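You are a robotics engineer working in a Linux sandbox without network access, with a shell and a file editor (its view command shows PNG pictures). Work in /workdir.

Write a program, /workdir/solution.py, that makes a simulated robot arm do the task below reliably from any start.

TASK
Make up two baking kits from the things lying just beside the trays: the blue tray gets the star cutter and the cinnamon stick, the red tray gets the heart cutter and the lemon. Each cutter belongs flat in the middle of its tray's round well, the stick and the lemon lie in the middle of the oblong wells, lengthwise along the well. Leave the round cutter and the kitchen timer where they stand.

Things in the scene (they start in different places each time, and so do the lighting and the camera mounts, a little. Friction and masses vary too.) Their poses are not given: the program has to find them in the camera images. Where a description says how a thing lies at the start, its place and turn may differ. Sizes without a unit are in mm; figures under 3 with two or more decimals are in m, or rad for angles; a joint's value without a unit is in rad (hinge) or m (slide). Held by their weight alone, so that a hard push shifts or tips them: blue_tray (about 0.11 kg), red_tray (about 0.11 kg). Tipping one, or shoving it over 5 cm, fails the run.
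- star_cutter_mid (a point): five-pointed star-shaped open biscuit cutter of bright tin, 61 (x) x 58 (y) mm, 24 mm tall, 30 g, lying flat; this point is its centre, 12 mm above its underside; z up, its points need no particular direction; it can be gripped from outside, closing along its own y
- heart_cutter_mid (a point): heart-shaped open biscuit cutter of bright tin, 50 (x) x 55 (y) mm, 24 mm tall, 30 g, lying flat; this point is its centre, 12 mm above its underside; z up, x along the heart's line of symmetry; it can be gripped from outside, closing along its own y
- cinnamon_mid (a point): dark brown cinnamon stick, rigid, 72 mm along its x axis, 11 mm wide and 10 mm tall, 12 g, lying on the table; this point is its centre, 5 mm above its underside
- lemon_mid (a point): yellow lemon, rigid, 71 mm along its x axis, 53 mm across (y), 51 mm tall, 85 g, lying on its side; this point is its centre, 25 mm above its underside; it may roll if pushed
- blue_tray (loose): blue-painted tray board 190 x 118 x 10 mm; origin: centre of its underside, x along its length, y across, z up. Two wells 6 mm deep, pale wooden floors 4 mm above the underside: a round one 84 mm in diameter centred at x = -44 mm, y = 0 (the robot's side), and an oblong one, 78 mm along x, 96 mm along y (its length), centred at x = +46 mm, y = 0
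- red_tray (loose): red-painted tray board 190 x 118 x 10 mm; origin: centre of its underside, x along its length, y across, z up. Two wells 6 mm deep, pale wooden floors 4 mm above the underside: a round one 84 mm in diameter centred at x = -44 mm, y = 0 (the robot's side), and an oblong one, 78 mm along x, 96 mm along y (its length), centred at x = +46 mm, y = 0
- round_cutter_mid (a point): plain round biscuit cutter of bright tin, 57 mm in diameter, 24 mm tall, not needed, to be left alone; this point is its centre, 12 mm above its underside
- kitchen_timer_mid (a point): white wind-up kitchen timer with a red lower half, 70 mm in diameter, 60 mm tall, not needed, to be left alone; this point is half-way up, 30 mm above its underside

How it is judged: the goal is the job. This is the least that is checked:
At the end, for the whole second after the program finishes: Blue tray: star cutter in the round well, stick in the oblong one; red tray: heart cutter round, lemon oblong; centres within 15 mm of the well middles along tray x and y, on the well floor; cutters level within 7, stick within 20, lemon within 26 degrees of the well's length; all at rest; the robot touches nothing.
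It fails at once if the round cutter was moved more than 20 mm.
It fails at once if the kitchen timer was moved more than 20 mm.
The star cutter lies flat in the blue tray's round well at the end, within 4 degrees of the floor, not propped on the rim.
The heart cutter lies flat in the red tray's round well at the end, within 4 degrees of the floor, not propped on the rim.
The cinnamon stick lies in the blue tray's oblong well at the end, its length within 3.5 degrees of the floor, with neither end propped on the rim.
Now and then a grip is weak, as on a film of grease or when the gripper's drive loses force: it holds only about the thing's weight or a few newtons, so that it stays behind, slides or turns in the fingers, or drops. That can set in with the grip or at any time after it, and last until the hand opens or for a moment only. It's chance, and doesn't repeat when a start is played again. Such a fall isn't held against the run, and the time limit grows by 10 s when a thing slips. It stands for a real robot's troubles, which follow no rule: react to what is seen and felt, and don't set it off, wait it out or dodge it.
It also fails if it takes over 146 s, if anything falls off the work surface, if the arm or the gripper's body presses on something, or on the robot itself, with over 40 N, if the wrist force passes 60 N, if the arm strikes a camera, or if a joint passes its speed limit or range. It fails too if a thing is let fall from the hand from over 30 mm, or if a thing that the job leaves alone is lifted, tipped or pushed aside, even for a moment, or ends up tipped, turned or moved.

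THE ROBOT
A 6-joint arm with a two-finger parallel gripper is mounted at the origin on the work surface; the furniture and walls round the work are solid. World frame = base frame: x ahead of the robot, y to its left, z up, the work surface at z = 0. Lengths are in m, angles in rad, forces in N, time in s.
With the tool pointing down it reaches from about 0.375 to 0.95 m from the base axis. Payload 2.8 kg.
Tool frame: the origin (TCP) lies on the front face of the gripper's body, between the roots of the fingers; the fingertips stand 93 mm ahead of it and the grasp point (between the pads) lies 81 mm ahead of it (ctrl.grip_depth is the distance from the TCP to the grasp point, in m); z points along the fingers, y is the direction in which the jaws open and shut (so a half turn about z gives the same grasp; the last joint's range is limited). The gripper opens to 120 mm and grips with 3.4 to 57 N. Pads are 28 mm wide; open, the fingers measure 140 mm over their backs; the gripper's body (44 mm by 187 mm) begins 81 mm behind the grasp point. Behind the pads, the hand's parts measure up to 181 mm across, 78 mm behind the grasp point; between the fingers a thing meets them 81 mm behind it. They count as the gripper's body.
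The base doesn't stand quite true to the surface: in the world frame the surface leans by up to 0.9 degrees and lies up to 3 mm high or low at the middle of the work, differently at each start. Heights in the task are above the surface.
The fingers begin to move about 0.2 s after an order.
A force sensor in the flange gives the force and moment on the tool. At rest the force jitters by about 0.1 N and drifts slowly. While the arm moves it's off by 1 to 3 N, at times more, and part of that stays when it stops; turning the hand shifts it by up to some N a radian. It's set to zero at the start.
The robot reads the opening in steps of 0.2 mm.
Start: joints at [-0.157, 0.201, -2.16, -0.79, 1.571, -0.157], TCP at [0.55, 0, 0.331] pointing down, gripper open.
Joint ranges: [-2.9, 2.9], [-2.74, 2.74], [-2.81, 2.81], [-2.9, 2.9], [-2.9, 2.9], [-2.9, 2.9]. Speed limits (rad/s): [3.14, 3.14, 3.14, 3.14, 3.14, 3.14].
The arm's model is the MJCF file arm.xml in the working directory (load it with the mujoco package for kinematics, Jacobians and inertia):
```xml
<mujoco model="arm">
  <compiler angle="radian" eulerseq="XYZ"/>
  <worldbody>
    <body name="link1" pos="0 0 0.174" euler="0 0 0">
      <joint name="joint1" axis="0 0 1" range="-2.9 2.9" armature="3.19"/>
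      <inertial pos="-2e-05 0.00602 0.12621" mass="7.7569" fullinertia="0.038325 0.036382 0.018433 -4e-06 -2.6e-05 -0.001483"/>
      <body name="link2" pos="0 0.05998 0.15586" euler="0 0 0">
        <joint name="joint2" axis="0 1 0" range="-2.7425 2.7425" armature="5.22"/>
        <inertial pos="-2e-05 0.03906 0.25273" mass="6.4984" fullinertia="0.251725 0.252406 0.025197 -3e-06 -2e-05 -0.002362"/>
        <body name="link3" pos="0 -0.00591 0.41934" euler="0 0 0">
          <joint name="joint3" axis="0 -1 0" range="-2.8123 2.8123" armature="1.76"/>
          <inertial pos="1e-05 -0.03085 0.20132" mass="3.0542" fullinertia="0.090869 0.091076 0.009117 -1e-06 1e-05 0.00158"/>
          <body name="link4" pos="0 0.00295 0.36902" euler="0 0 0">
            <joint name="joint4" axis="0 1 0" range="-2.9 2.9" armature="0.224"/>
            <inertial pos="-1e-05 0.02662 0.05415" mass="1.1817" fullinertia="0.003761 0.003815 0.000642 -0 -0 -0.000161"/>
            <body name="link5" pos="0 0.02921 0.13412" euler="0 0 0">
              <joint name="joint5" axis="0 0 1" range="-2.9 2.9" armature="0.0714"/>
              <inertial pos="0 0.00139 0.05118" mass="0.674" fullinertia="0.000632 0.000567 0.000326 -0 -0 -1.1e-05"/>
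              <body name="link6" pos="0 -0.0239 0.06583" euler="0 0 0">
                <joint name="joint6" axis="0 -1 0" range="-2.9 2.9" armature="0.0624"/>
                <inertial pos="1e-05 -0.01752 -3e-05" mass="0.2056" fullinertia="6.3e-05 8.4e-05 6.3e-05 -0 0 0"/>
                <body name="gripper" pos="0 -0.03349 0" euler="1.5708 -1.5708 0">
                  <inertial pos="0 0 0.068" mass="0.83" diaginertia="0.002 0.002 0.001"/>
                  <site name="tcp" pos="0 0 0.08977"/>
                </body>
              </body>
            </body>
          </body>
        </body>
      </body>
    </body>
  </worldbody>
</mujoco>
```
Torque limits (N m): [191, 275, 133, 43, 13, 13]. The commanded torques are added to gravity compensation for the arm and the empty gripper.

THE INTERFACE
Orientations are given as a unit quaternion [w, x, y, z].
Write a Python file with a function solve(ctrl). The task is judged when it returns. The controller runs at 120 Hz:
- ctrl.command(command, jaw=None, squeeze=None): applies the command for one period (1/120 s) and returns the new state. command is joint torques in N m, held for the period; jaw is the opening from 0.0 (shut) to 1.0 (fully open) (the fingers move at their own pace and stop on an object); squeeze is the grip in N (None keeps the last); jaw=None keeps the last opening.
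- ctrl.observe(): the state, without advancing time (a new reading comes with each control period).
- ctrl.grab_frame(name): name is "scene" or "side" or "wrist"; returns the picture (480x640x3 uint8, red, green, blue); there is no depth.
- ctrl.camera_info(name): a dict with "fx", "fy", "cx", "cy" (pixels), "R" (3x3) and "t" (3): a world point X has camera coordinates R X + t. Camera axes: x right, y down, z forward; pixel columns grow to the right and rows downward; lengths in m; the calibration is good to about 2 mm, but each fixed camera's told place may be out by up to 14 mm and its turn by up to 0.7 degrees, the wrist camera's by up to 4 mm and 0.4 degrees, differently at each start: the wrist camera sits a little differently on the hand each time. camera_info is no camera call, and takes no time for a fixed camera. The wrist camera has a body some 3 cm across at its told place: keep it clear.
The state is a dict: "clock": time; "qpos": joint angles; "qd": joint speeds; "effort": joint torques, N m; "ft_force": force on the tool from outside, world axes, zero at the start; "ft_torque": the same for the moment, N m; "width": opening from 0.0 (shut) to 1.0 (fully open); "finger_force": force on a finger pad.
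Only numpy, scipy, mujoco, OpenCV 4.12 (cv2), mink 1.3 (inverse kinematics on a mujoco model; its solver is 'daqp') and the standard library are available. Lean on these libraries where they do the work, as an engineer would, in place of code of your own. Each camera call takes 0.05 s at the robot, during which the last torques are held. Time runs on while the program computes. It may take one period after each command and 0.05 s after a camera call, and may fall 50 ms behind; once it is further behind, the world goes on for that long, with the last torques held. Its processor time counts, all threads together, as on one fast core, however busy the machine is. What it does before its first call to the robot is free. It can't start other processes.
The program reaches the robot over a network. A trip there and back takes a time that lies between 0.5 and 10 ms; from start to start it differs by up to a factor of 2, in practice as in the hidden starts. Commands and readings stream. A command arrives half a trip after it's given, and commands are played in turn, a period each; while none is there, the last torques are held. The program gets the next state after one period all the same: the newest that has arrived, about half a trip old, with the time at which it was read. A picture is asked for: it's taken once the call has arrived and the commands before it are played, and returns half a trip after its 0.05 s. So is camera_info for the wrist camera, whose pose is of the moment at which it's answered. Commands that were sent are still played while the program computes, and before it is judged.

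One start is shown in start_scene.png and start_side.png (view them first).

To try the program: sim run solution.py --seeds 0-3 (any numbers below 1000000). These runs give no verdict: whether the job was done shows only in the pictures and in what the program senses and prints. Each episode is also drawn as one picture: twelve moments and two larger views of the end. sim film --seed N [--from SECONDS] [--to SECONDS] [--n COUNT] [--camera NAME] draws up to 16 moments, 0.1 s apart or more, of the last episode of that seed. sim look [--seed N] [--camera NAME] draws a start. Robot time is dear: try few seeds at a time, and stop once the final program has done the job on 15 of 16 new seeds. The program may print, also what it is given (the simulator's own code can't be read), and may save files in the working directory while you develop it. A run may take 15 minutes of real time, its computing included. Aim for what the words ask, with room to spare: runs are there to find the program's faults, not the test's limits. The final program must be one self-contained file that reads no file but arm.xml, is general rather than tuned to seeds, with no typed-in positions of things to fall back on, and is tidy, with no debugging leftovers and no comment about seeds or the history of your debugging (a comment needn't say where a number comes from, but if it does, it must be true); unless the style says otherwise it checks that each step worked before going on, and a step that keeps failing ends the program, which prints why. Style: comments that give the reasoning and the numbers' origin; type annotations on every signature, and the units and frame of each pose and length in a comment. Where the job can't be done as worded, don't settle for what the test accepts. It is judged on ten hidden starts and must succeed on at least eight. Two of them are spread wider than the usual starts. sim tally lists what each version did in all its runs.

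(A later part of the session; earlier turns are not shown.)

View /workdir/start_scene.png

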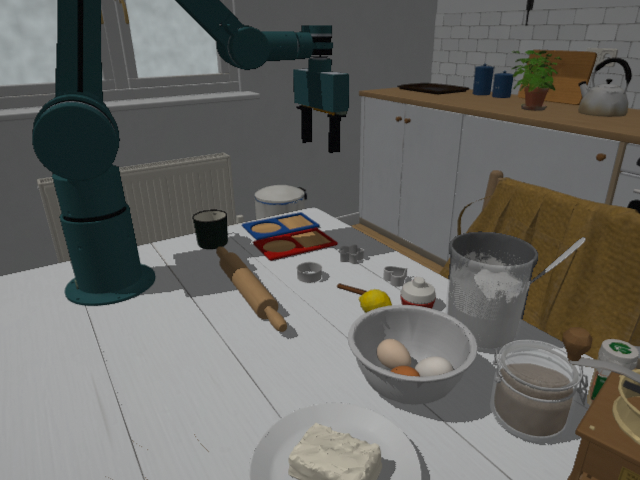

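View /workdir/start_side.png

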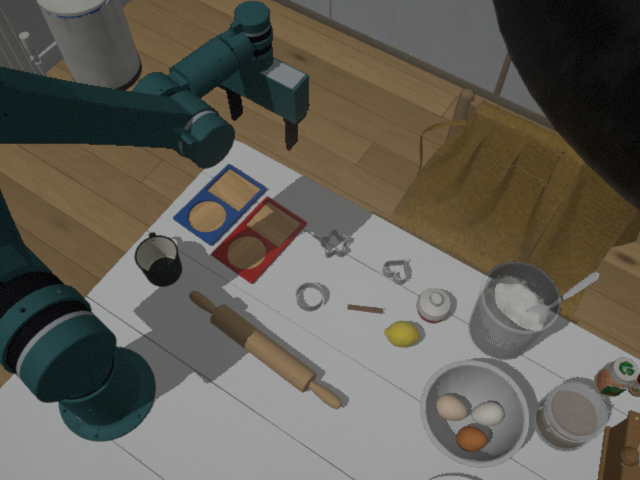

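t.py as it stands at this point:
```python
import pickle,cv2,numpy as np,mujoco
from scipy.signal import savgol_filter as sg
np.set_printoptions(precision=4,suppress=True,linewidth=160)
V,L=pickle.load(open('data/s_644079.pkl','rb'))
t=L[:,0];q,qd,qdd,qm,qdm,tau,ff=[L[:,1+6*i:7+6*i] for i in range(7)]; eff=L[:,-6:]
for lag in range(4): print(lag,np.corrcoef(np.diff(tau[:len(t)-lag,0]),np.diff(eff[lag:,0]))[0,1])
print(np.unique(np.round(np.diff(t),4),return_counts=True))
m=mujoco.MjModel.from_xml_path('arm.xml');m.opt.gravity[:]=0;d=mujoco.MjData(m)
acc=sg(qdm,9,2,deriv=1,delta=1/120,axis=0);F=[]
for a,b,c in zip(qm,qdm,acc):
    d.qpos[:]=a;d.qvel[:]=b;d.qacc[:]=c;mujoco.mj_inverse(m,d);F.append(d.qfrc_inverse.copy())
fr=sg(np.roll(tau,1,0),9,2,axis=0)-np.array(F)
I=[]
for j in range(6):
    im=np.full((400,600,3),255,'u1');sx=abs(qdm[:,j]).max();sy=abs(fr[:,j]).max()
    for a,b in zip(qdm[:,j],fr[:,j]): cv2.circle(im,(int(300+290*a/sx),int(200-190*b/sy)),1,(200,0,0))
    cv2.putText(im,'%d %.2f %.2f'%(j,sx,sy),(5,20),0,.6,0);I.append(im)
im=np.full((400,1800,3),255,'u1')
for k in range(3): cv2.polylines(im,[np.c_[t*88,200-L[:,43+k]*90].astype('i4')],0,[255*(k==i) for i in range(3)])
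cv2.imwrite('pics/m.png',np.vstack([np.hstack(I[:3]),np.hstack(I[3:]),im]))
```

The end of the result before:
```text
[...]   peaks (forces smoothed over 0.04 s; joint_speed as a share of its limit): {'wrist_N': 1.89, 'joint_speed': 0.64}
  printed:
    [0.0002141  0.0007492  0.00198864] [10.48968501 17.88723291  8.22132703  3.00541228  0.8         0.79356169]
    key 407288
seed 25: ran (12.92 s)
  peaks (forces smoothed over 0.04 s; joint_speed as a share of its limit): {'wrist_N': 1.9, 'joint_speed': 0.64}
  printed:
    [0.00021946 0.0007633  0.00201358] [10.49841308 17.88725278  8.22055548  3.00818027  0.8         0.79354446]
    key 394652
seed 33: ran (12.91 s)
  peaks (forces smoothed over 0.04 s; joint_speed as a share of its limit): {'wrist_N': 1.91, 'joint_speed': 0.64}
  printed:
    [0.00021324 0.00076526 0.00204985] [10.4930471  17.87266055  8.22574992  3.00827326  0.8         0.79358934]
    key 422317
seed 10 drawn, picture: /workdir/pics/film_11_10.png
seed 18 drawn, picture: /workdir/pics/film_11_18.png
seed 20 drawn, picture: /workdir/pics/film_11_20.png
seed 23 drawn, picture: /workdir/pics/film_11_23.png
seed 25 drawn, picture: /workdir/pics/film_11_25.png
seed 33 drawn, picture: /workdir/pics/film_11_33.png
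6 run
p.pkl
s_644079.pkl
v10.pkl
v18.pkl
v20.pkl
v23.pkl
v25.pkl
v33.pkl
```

```bash
cd /workdir; python3 -c "
import pickle,cv2,numpy as np
R=[]
for s in (10,18,20,23,25,33):
    V,L=pickle.load(open(f'data/v{s}.pkl','rb'))
    R.append(np.hstack([cv2.resize(V[k][2][...,::-1],(480,360),interpolation=cv2.INTER_AREA) for k in (3,7,8,10)]))
cv2.imwrite('pics/m.png',np.vstack(R))"
```

View /workdir/pics/m.png

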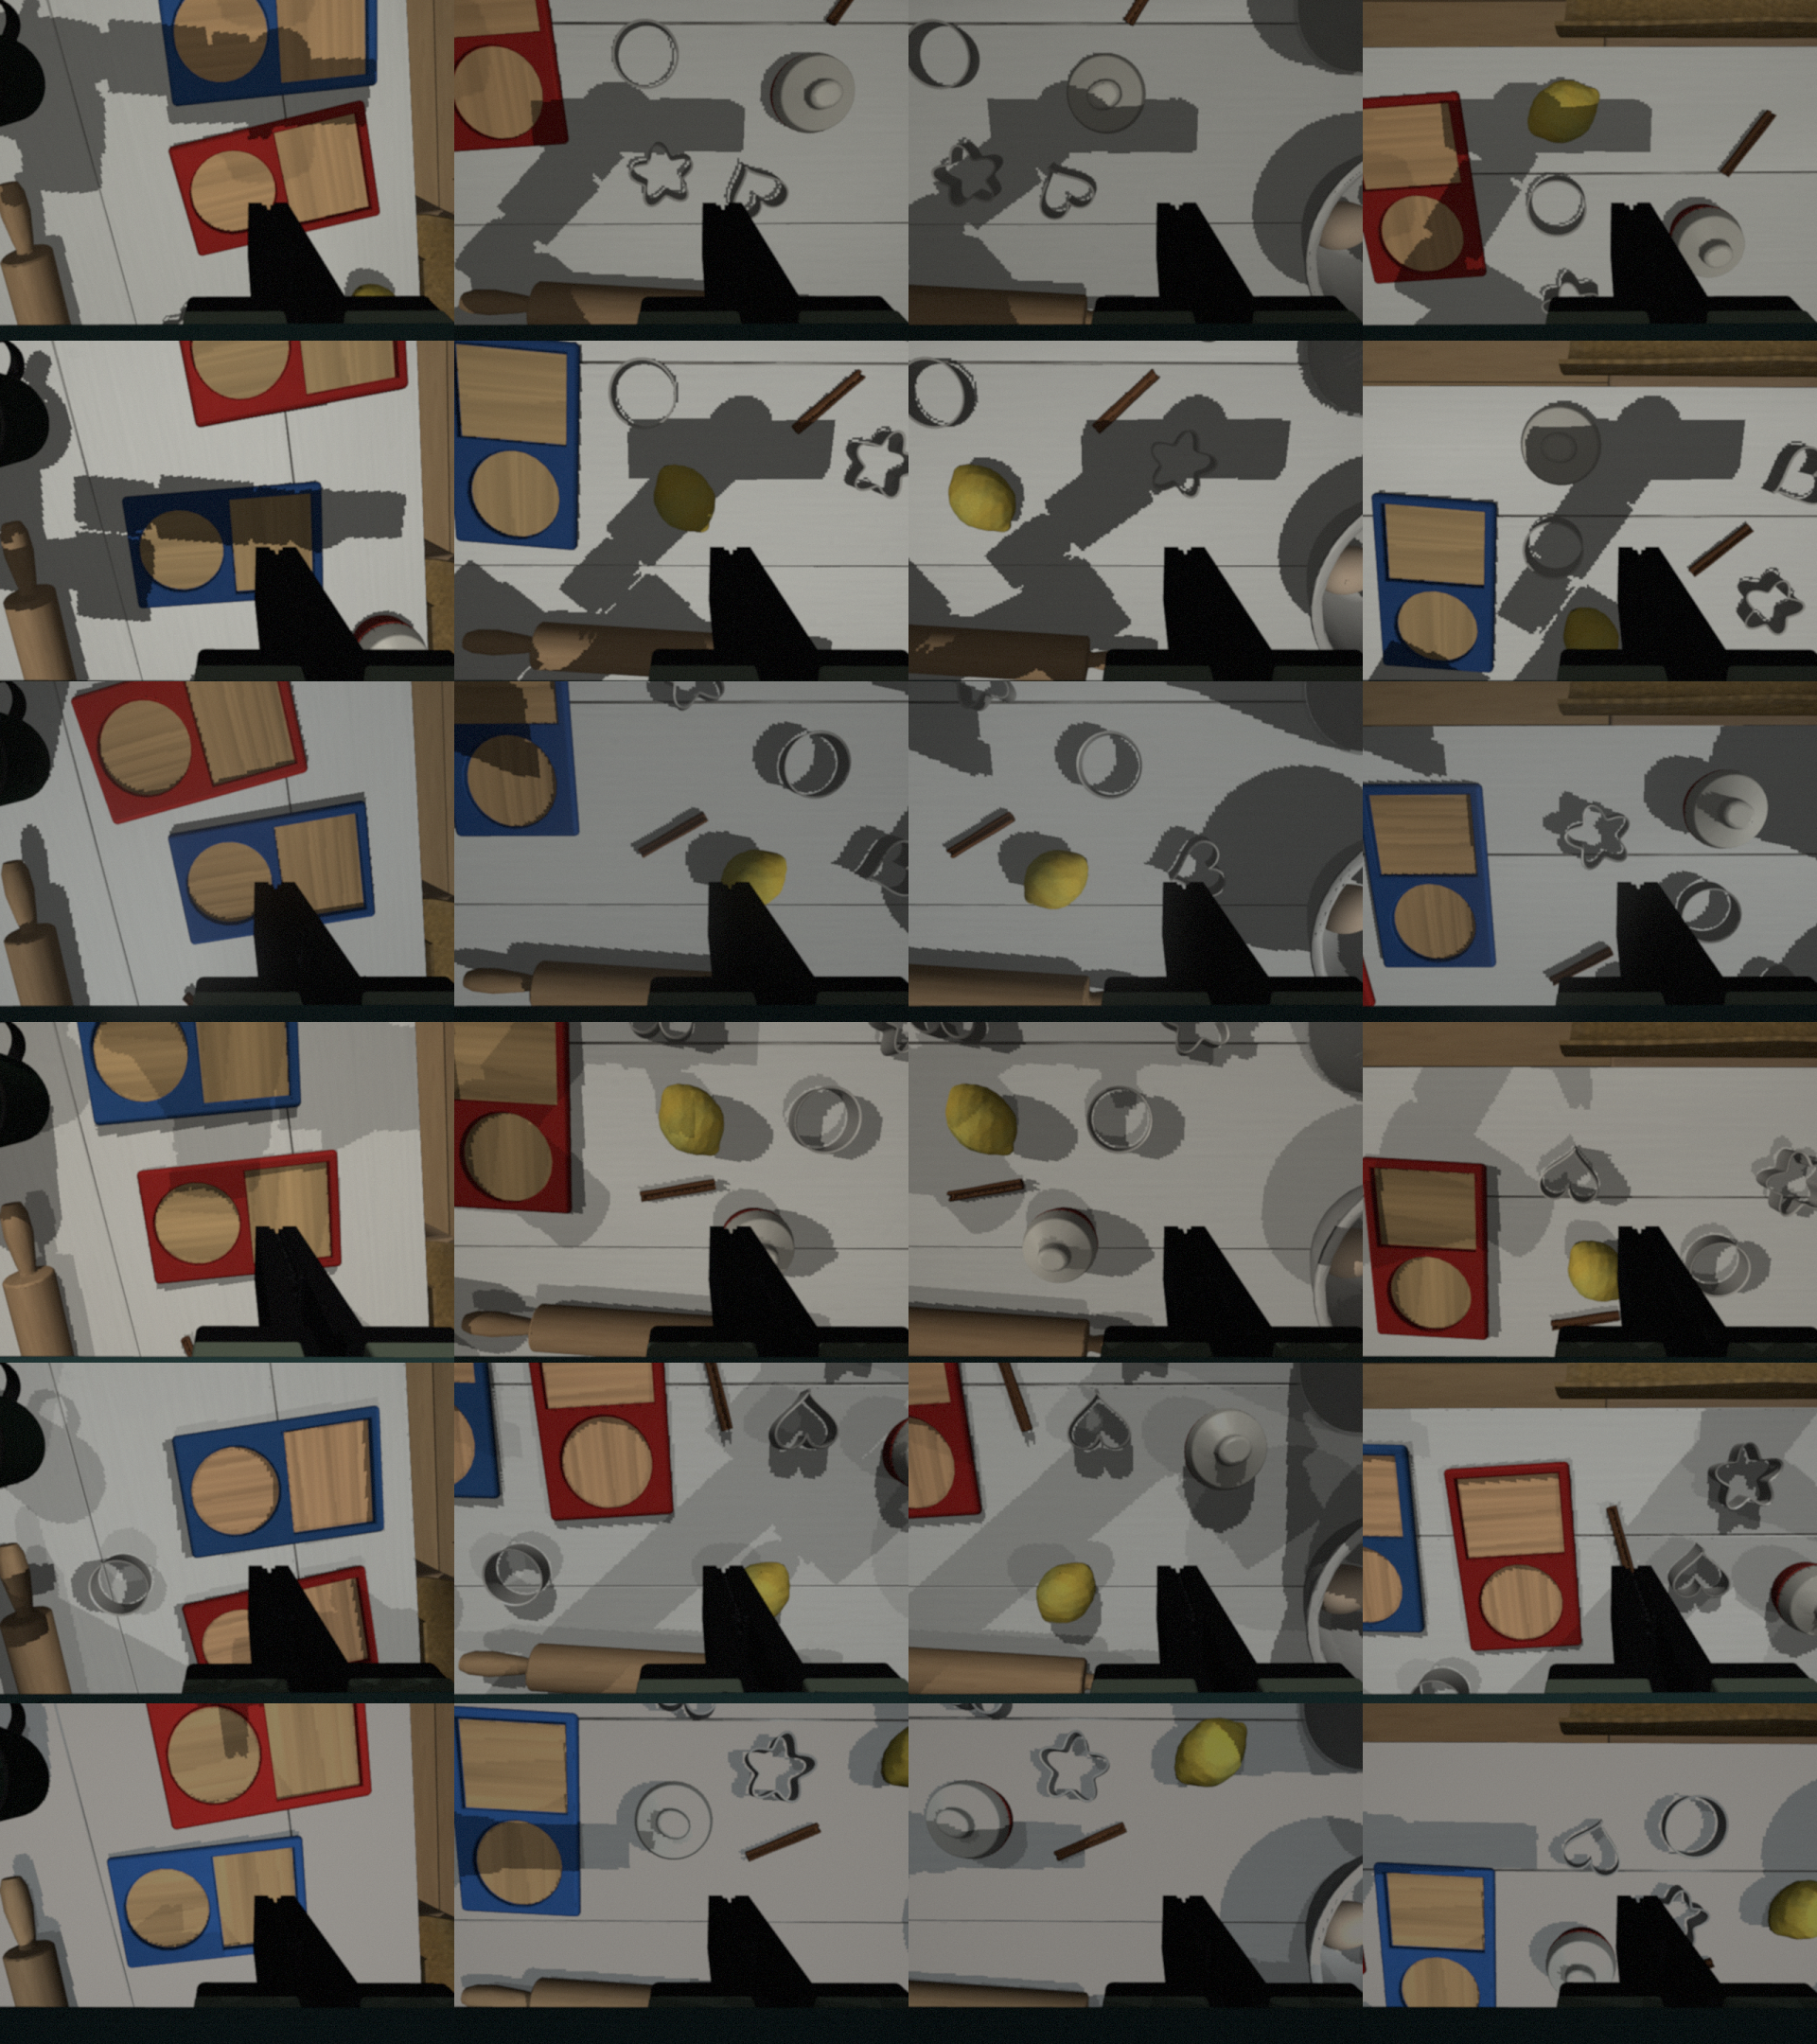

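```bash
cd /workdir; cat > parts/c_cam.py <<'E'

# ---------------------------------------------------------------------------------- the camera

@dataclass
class Pose:
    """Where something lies: its middle (world x, y; m), the direction of its own x about
    world z (rad) and the height of its underside above the table (m)."""

    xy: Array
    yaw: float
    base: float = 0.0

    def to_world(self, points: Array) -> Array:
        """Points (..., 2; m) from the thing's frame to the world's."""
        return points @ turn(self.yaw).T + self.xy

    def to_local(self, points: Array) -> Array:
        """Points (..., 2; m) from the world's frame to the thing's."""
        return (points - self.xy) @ turn(self.yaw)


@dataclass
class View:
    """A wrist picture and the tool pose it was taken from."""

    rgb: Array     # float32, 0..255
    clear: Array   # float32, 1 where the gripper isn't in the way
    origin: Array  # TCP, world, m
    axes: Array    # rotation from tool to world


@dataclass
class Grid:
    """A top-down map: columns along world x, rows along world y, from `low` to `high` (m)."""

    low: Array
    high: Array
    cell: float = 0.001  # m

    @property
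    def size(self) -> tuple[int, int]:
        """Columns and rows."""
        columns, rows = np.round((self.high - self.low) / self.cell)
        return int(columns), int(rows)

    def to_world(self, cells: Sequence[float] | Array) -> Array:
        """World x, y (m) of cells (..., 2) given as column, row."""
        return self.low + self.cell * np.asarray(cells)


def sample(image: Array, pixels: Array) -> Array:
    """Interpolate the image at pixels (n, m, 2); zero outside it."""
    return cv2.remap(image, pixels.astype(np.float32), None, cv2.INTER_LINEAR)


def at_height(xy: Array, height: float | Array) -> Array:
    """Append a height above the table (m) to world points (..., 2; m)."""
    return np.concatenate([xy, np.broadcast_to(height, xy.shape[:-1])[..., None]], axis=-1)


class Camera:
    """The wrist camera's geometry, together with the plane of the table it looks at."""

    def __init__(self, info: dict[str, Any], origin: Array, axes: Array) -> None:
        """`info` is camera_info at the tool pose `origin` (world, m), `axes` (tool to world)."""
        self.lens = np.array([[info["fx"], 0, info["cx"]], [0, info["fy"], info["cy"]], [0, 0, 1]])
        # As told: a tool point X (m) has camera coordinates mount_turn X + mount_shift.
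        self.mount_turn = info["R"] @ axes
        self.mount_shift = info["R"] @ origin + info["t"]
        self.mount_error = np.zeros(6)  # shift (m) and rotation vector (rad), camera frame
        self.plane = np.zeros(3)        # the table: world z = plane . (x, y, 1), m

    def table_z(self, xy: Array) -> float:
        """World z (m) of the table at world `xy` (m)."""
        return float(self.plane @ [*xy, 1.0])

    def from_tool(self) -> Array:
        """The 3x4 projection of tool points (m) to pixels."""
        error = cv2.Rodrigues(self.mount_error[3:])[0]
        return self.lens @ error @ np.c_[self.mount_turn, self.mount_shift + self.mount_error[:3]]

    def from_table(self, view: View) -> Array:
        """The 3x4 projection of points (world x, y and height above the table; m) to pixels."""
        lean, to_tool = np.eye(4), np.eye(4)
        lean[2, [0, 1, 3]] = self.plane
        to_tool[:3, :3], to_tool[:3, 3] = view.axes.T, -view.axes.T @ view.origin
        return self.from_tool() @ to_tool @ lean

    def project(self, view: View, points: Array) -> Array:
        """Pixels (..., 2) of points (..., 3: world x, y and height; m)."""
        matrix = self.from_table(view)
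        rays = points @ matrix[:, :3].T + matrix[:, 3]
        return rays[..., :2] / rays[..., 2:]

    def position(self, view: View) -> Array:
        """The lens: world x, y and height (m)."""
        matrix = self.from_table(view)
        return -np.linalg.solve(matrix[:, :3], matrix[:, 3])

    def top_down(self, view: View, image: Array, grid: Grid, height: float) -> Array:
        """Redraw an image of the view on the grid, as if all of it lay at `height` (m)."""
        cells = [[grid.cell, 0, grid.low[0]], [0, grid.cell, grid.low[1]], [0, 0, height], [0, 0, 1]]
        return cv2.warpPerspective(image, self.from_table(view) @ cells, grid.size,
                                   flags=cv2.INTER_LINEAR | cv2.WARP_INVERSE_MAP)

    def colour_map(self, views: list[View], test: Callable[[Array], Array], grid: Grid,
                   height: float) -> Array:
        """For each cell at `height` (m): the share of the views seeing it whose colour passes."""
        votes = sum(self.top_down(v, test(v.rgb) * v.clear, grid, height) for v in views)
        seen = sum(self.top_down(v, v.clear, grid, height) for v in views)
        return votes / np.maximum(seen, 1.0)

    def view(self, picture: Array, origin: Array, axes: Array, opening: float) -> View:
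        """Wrap a picture taken at a tool pose (world, m) with the pads `opening` (m) apart."""
        clear = np.ones(picture.shape[:2], np.float32)
        margin = 0.005  # m; the mount may be 4 mm out
        x, inner = PAD_WIDTH / 2 + margin, opening / 2 - margin
        outer, z = opening / 2 + FINGER_THICKNESS + margin, TIP_DEPTH + margin
        # Tool-frame boxes (m): both fingers, and the body with the fingers' slides on its face.
        for box in ([(-x, x), (inner, outer), (0, z)], [(-x, x), (-outer, -inner), (0, z)],
                    [(-0.04, BODY_HALF[0] + margin), (-0.1, 0.1), (0, 0.008)]):
            corners = np.stack(np.meshgrid(*box, [1.0]), axis=-1).reshape(-1, 4)
            rays = corners @ self.from_tool().T
            cv2.fillConvexPoly(clear, cv2.convexHull(np.int32(rays[:, :2] / rays[:, 2:])), 0.0)
        return View(cv2.GaussianBlur(np.float32(picture), (3, 3), 0.6), clear, origin, axes)


# ----------------------------------------------------------------------------------- the trays

# From the task; m, in the tray's frame.
TRAY_HALF = np.array([0.095, 0.059])
TRAY_TOP, WELL_FLOOR = 0.010, 0.004
ROUND_WELL, ROUND_WELL_RADIUS = np.array([-0.044, 0.0]), 0.042
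OBLONG_WELL, OBLONG_WELL_HALF = np.array([0.046, 0.0]), np.array([0.039, 0.048])


# Colour tests use ratios of channels, which a shadow hardly changes. Their limits lie between the
# values seen in wrist pictures; the added constants keep the noise of black pixels out.
def is_red(rgb: Array) -> Array:
    """Red paint has far less green than the stick or any wood."""
    return rgb[..., 0] > 2.3 * rgb[..., 1] + 4


def is_blue(rgb: Array) -> Array:
    """Blue paint is the only thing with much more blue than red."""
    return rgb[..., 2] > 1.5 * rgb[..., 0] + 4


PAINT = {"blue": is_blue, "red": is_red}


def tray_edges() -> tuple[Array, Array, Array]:
    """Points on the borders of the paint (tray frame, m), their normals out of the paint, and
    the height (m) of the foot of the wall below each. The rounded corners are left out."""
    angles = np.linspace(0, 2 * np.pi, 32, endpoint=False)
    spokes = np.c_[np.cos(angles), np.sin(angles)]
    rows = [(*(ROUND_WELL + ROUND_WELL_RADIUS * spoke), *-spoke, WELL_FLOOR) for spoke in spokes]
    for middle, half, sign, foot in ((0.0, TRAY_HALF, 1, 0.0),
                                     (OBLONG_WELL, OBLONG_WELL_HALF, -1, WELL_FLOOR)):
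        for side in spokes[::8]:
            rows += [(*(middle + half * (side + along * side[::-1])), *(sign * side), foot)
                     for along in np.linspace(-0.8, 0.8, 9)]
    table = np.array(rows)
    return table[:, :2], table[:, 2:4], table[:, 4]


def rough_tray(camera: Camera, views: list[View], colour: str, grid: Grid) -> Pose:
    """The tray's pose (world) to a few mm, from the largest patch of its paint."""
    mask = np.uint8(camera.colour_map(views, PAINT[colour], grid, TRAY_TOP) > 0.4)
    contours = cv2.findContours(mask, cv2.RETR_EXTERNAL, cv2.CHAIN_APPROX_SIMPLE)[0]
    if contours:
        middle, sides, degrees = cv2.minAreaRect(max(contours, key=cv2.contourArea))
        if np.allclose(np.sort(sides)[::-1] * grid.cell, 2 * TRAY_HALF, atol=0.03):
            yaw = np.radians(degrees + (90 if sides[0] < sides[1] else 0))
            return Pose(grid.to_world(middle), wrap(yaw, np.pi))  # round well on the robot's side
    raise Failure(f"can't see the {colour} tray")


def match_tray(camera: Camera, view: View, paint: Array, tray: Pose,
               reach: int) -> Callable[[Pose], Array]:
    """Find the paint's borders within `reach` pixels of where `tray` puts them.

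    Returns a function giving, for a tray pose, the pixels by which each border is missed.
    """
    points, normals, feet = tray_edges()
    # Where the camera sees a wall, the paint ends at the wall's foot, elsewhere at its top.
    facing = ((tray.to_local(camera.position(view)[:2]) - points) * normals).sum(axis=1) > 0
    heights = np.where(facing, feet, TRAY_TOP)
    pixels = camera.project(view, at_height(tray.to_world(points), heights))
    onward = points + 0.001 * normals @ turn(np.pi / 2).T
    across = (camera.project(view, at_height(tray.to_world(onward), heights)) - pixels) @ turn(np.pi / 2).T
    across /= np.linalg.norm(across, axis=1, keepdims=True)
    steps = np.arange(-reach, reach + 0.25, 0.5)
    lines = pixels[:, None] + steps[:, None] * across[:, None]
    profiles = sample(paint, lines)
    # Keep the lines that leave the paint just once; the border is the middle of that fall.
    falls = np.maximum(-np.diff(profiles, axis=1), 0.0)
    good = (np.abs(falls.sum(axis=1) - 1) < 0.15) & (sample(view.clear, lines).min(axis=1) > 0.99)
    offsets = falls[good] @ (steps[1:] - 0.25) / falls[good].sum(axis=1)

    def misses(pose: Pose) -> Array:
        moved = camera.project(view, at_height(pose.to_world(points[good]), heights[good]))
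        return ((moved - pixels[good]) * across[good]).sum(axis=1) - offsets

    return misses


def calibrate(camera: Camera, views: list[View], grid: Grid) -> dict[str, Pose]:
    """Fit the camera's mount, the table's plane and both tray poses (world), which it returns."""
    trays = {colour: rough_tray(camera, views, colour, grid) for colour in PAINT}
    paints = [(view, colour, np.float32(PAINT[colour](view.rgb))) for view in views for colour in PAINT]
    middle = (grid.low + grid.high) / 2
    # Expected sizes, about half the task's bounds: mount shift (m) and turn (rad), the table's two
    # slopes and its z (m). Last comes the shift (pixels) that blur gives to every colour border.
    spread = np.array([0.002] * 3 + [0.004] * 3 + [0.008] * 2 + [0.002, 1.0])

    def adopt(x: Array) -> None:
        camera.mount_error = x[:6].copy()
        camera.plane = np.array([x[6], x[7], x[8] - x[6:8] @ middle])
        trays.update({colour: Pose(p[:2].copy(), p[2]) for colour, p in zip(PAINT, x[10:].reshape(2, 3))})

    def residuals(x: Array) -> Array:
        adopt(x)
        return np.concatenate([misses(trays[colour]) - x[9] for colour, misses in matches]
                              + [x[:10] / spread])

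    x = np.concatenate([np.zeros(10)] + [[*tray.xy, tray.yaw] for tray in trays.values()])
    for reach in (14, 6, 3):
        matches = [(colour, match_tray(camera, view, paint, trays[colour], reach))
                   for view, colour, paint in paints]
        fit = least_squares(residuals, x, x_scale="jac", loss="soft_l1", f_scale=0.7, max_nfev=8)
        x = fit.x
        adopt(x)
    camera.dbg = (len(fit.fun), np.median(np.abs(fit.fun)), x)
    if len(fit.fun) < 300 or np.median(np.abs(fit.fun)) > 1.0:
        raise Failure("the trays' outlines don't agree between the pictures")
    return trays

E
cat > common.py <<'E'
import pickle,time,glob
exec(''.join(open(f).read() for f in sorted(glob.glob('parts/*.py'))))
cv2.setNumThreads(1)
np.set_printoptions(precision=4,suppress=True,linewidth=170)
def load(s):
    V,L=pickle.load(open(f'data/{s}.pkl','rb'));V=[v for v in V if v[0]=='wrist']
    cam=Camera(V[0][1],*V[0][3]); return cam,[cam.view(v[2],*v[3],v[-1]*(.12 if len(v)==6 else 1)) for v in V]
G=Grid(np.array([.27,-.52]),np.array([.64,.19]))
S=['s_644079','v10','v18','v20','v23','v25','v33']
E
cat > t.py <<'E'
from common import *
R=[]
for s in S:
    cam,vs=load(s);t=time.process_time();tr=calibrate(cam,vs,G);print(s,time.process_time()-t,cam.dbg[:2],cam.dbg[2][:9]*1e3,cam.dbg[2][9])
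    m=sum(cam.top_down(v,v.rgb*v.clear[...,None],G,.024) for v in vs)/np.maximum(1e-3,sum(cam.top_down(v,v.clear,G,.024) for v in vs))[...,None]
    R.append(cv2.resize(m[:460,:,::-1]*1.5,None,fx=1.35,fy=1.35))
    print([ (len(r),round(float(np.std(r)),2)) for v in vs for r in [np.concatenate([match_tray(cam,v,np.float32(PAINT[c](v.rgb)),tr[c],3)(tr[c]) for c in tr])] if len(r)])
v=vs[1];R.append(cv2.resize((v.rgb+60*(1-v.clear[...,None]))[...,::-1],R[0].shape[1::-1]))
cv2.imwrite('pics/m.png',np.vstack([np.hstack(R[:4]),np.hstack(R[4:])]))
E
OMP_NUM_THREADS=1 python3 t.py
```

View /workdir/pics/m.png

```text
s_644079 0.4990393190000001 (867, np.float64(0.4255553513313326)) [ -1.0898  -3.4604   0.5784  -6.2597   1.6416  -2.6995  -6.706  -10.8053  -0.4642] 1.560843652941099
[(133, 0.51), (147, 0.59), (145, 0.56), (59, 0.57), (17, 0.25), (28, 0.39), (21, 0.31), (135, 0.57), (128, 0.57), (50, 0.64)]
v10 0.44732082900000014 (898, np.float64(0.46335489901020593)) [-0.8561 -1.651   0.5878 -9.1238 -7.0783 -2.7249 -5.9551  1.3745 -2.2782] 1.3080661695909381
[(143, 0.58), (125, 0.6), (124, 0.6), (148, 0.7), (112, 0.66), (44, 0.65), (57, 0.5), (142, 0.6)]
v18 0.46257036900000004 (830, np.float64(0.4781677415798754)) [ 1.9099 -0.0233 -2.0431 -6.8471 -4.7207  3.4095 18.7205 -6.2368  0.9589] 1.501009081437963
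[(123, 0.63), (111, 0.55), (136, 0.64), (129, 0.58), (124, 0.67), (55, 0.54), (44, 0.42), (96, 0.55)]
v20 0.43755437200000014 (843, np.float64(0.41752888390812126)) [  2.0364  -2.4899  -0.6764  -8.2468  -7.6257  -1.9505  12.8412 -16.1804   0.1937] 1.511928392768599
[(91, 0.55), (123, 0.56), (130, 0.59), (121, 0.58), (136, 0.56), (53, 0.67), (68, 0.4), (105, 0.46)]
v23 0.446303334 (856, np.float64(0.5198945375488834)) [  0.8566  -1.6548  -2.8057 -10.2105  -0.8915   3.0341  16.7919 -11.1796   0.8328] 1.3547670618423835
[(90, 0.61), (120, 0.61), (176, 0.66), (119, 0.61), (140, 0.7), (53, 0.89), (59, 0.56), (93, 0.59)]
v25 0.4458072430000004 (956, np.float64(0.4386101109706467)) [-1.9519  0.7058  0.7403  0.7947 -5.2845 -2.037  -7.8644 -6.2923 -0.8978] 1.2889009526233068
[(103, 0.58), (113, 0.56), (96, 0.65), (121, 0.6), (125, 0.62), (82, 0.72), (28, 0.62), (36, 0.55), (109, 0.52), (135, 0.54)]
v33 0.448375918 (996, np.float64(0.4582154585109451)) [  2.3085  -5.4299   0.4523  -1.6793  -8.3302   4.495   -5.2406 -11.7679  -1.3269] 1.3249442662879762
[(109, 0.63), (151, 0.6), (160, 0.65), (166, 0.6), (152, 0.62), (82, 0.7), (48, 0.47), (117, 0.55)]
[ WARN:0@4.933] global loadsave.cpp:1063 imwrite_ Unsupported depth image for selected encoder is fallbacked to CV_8U.
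```

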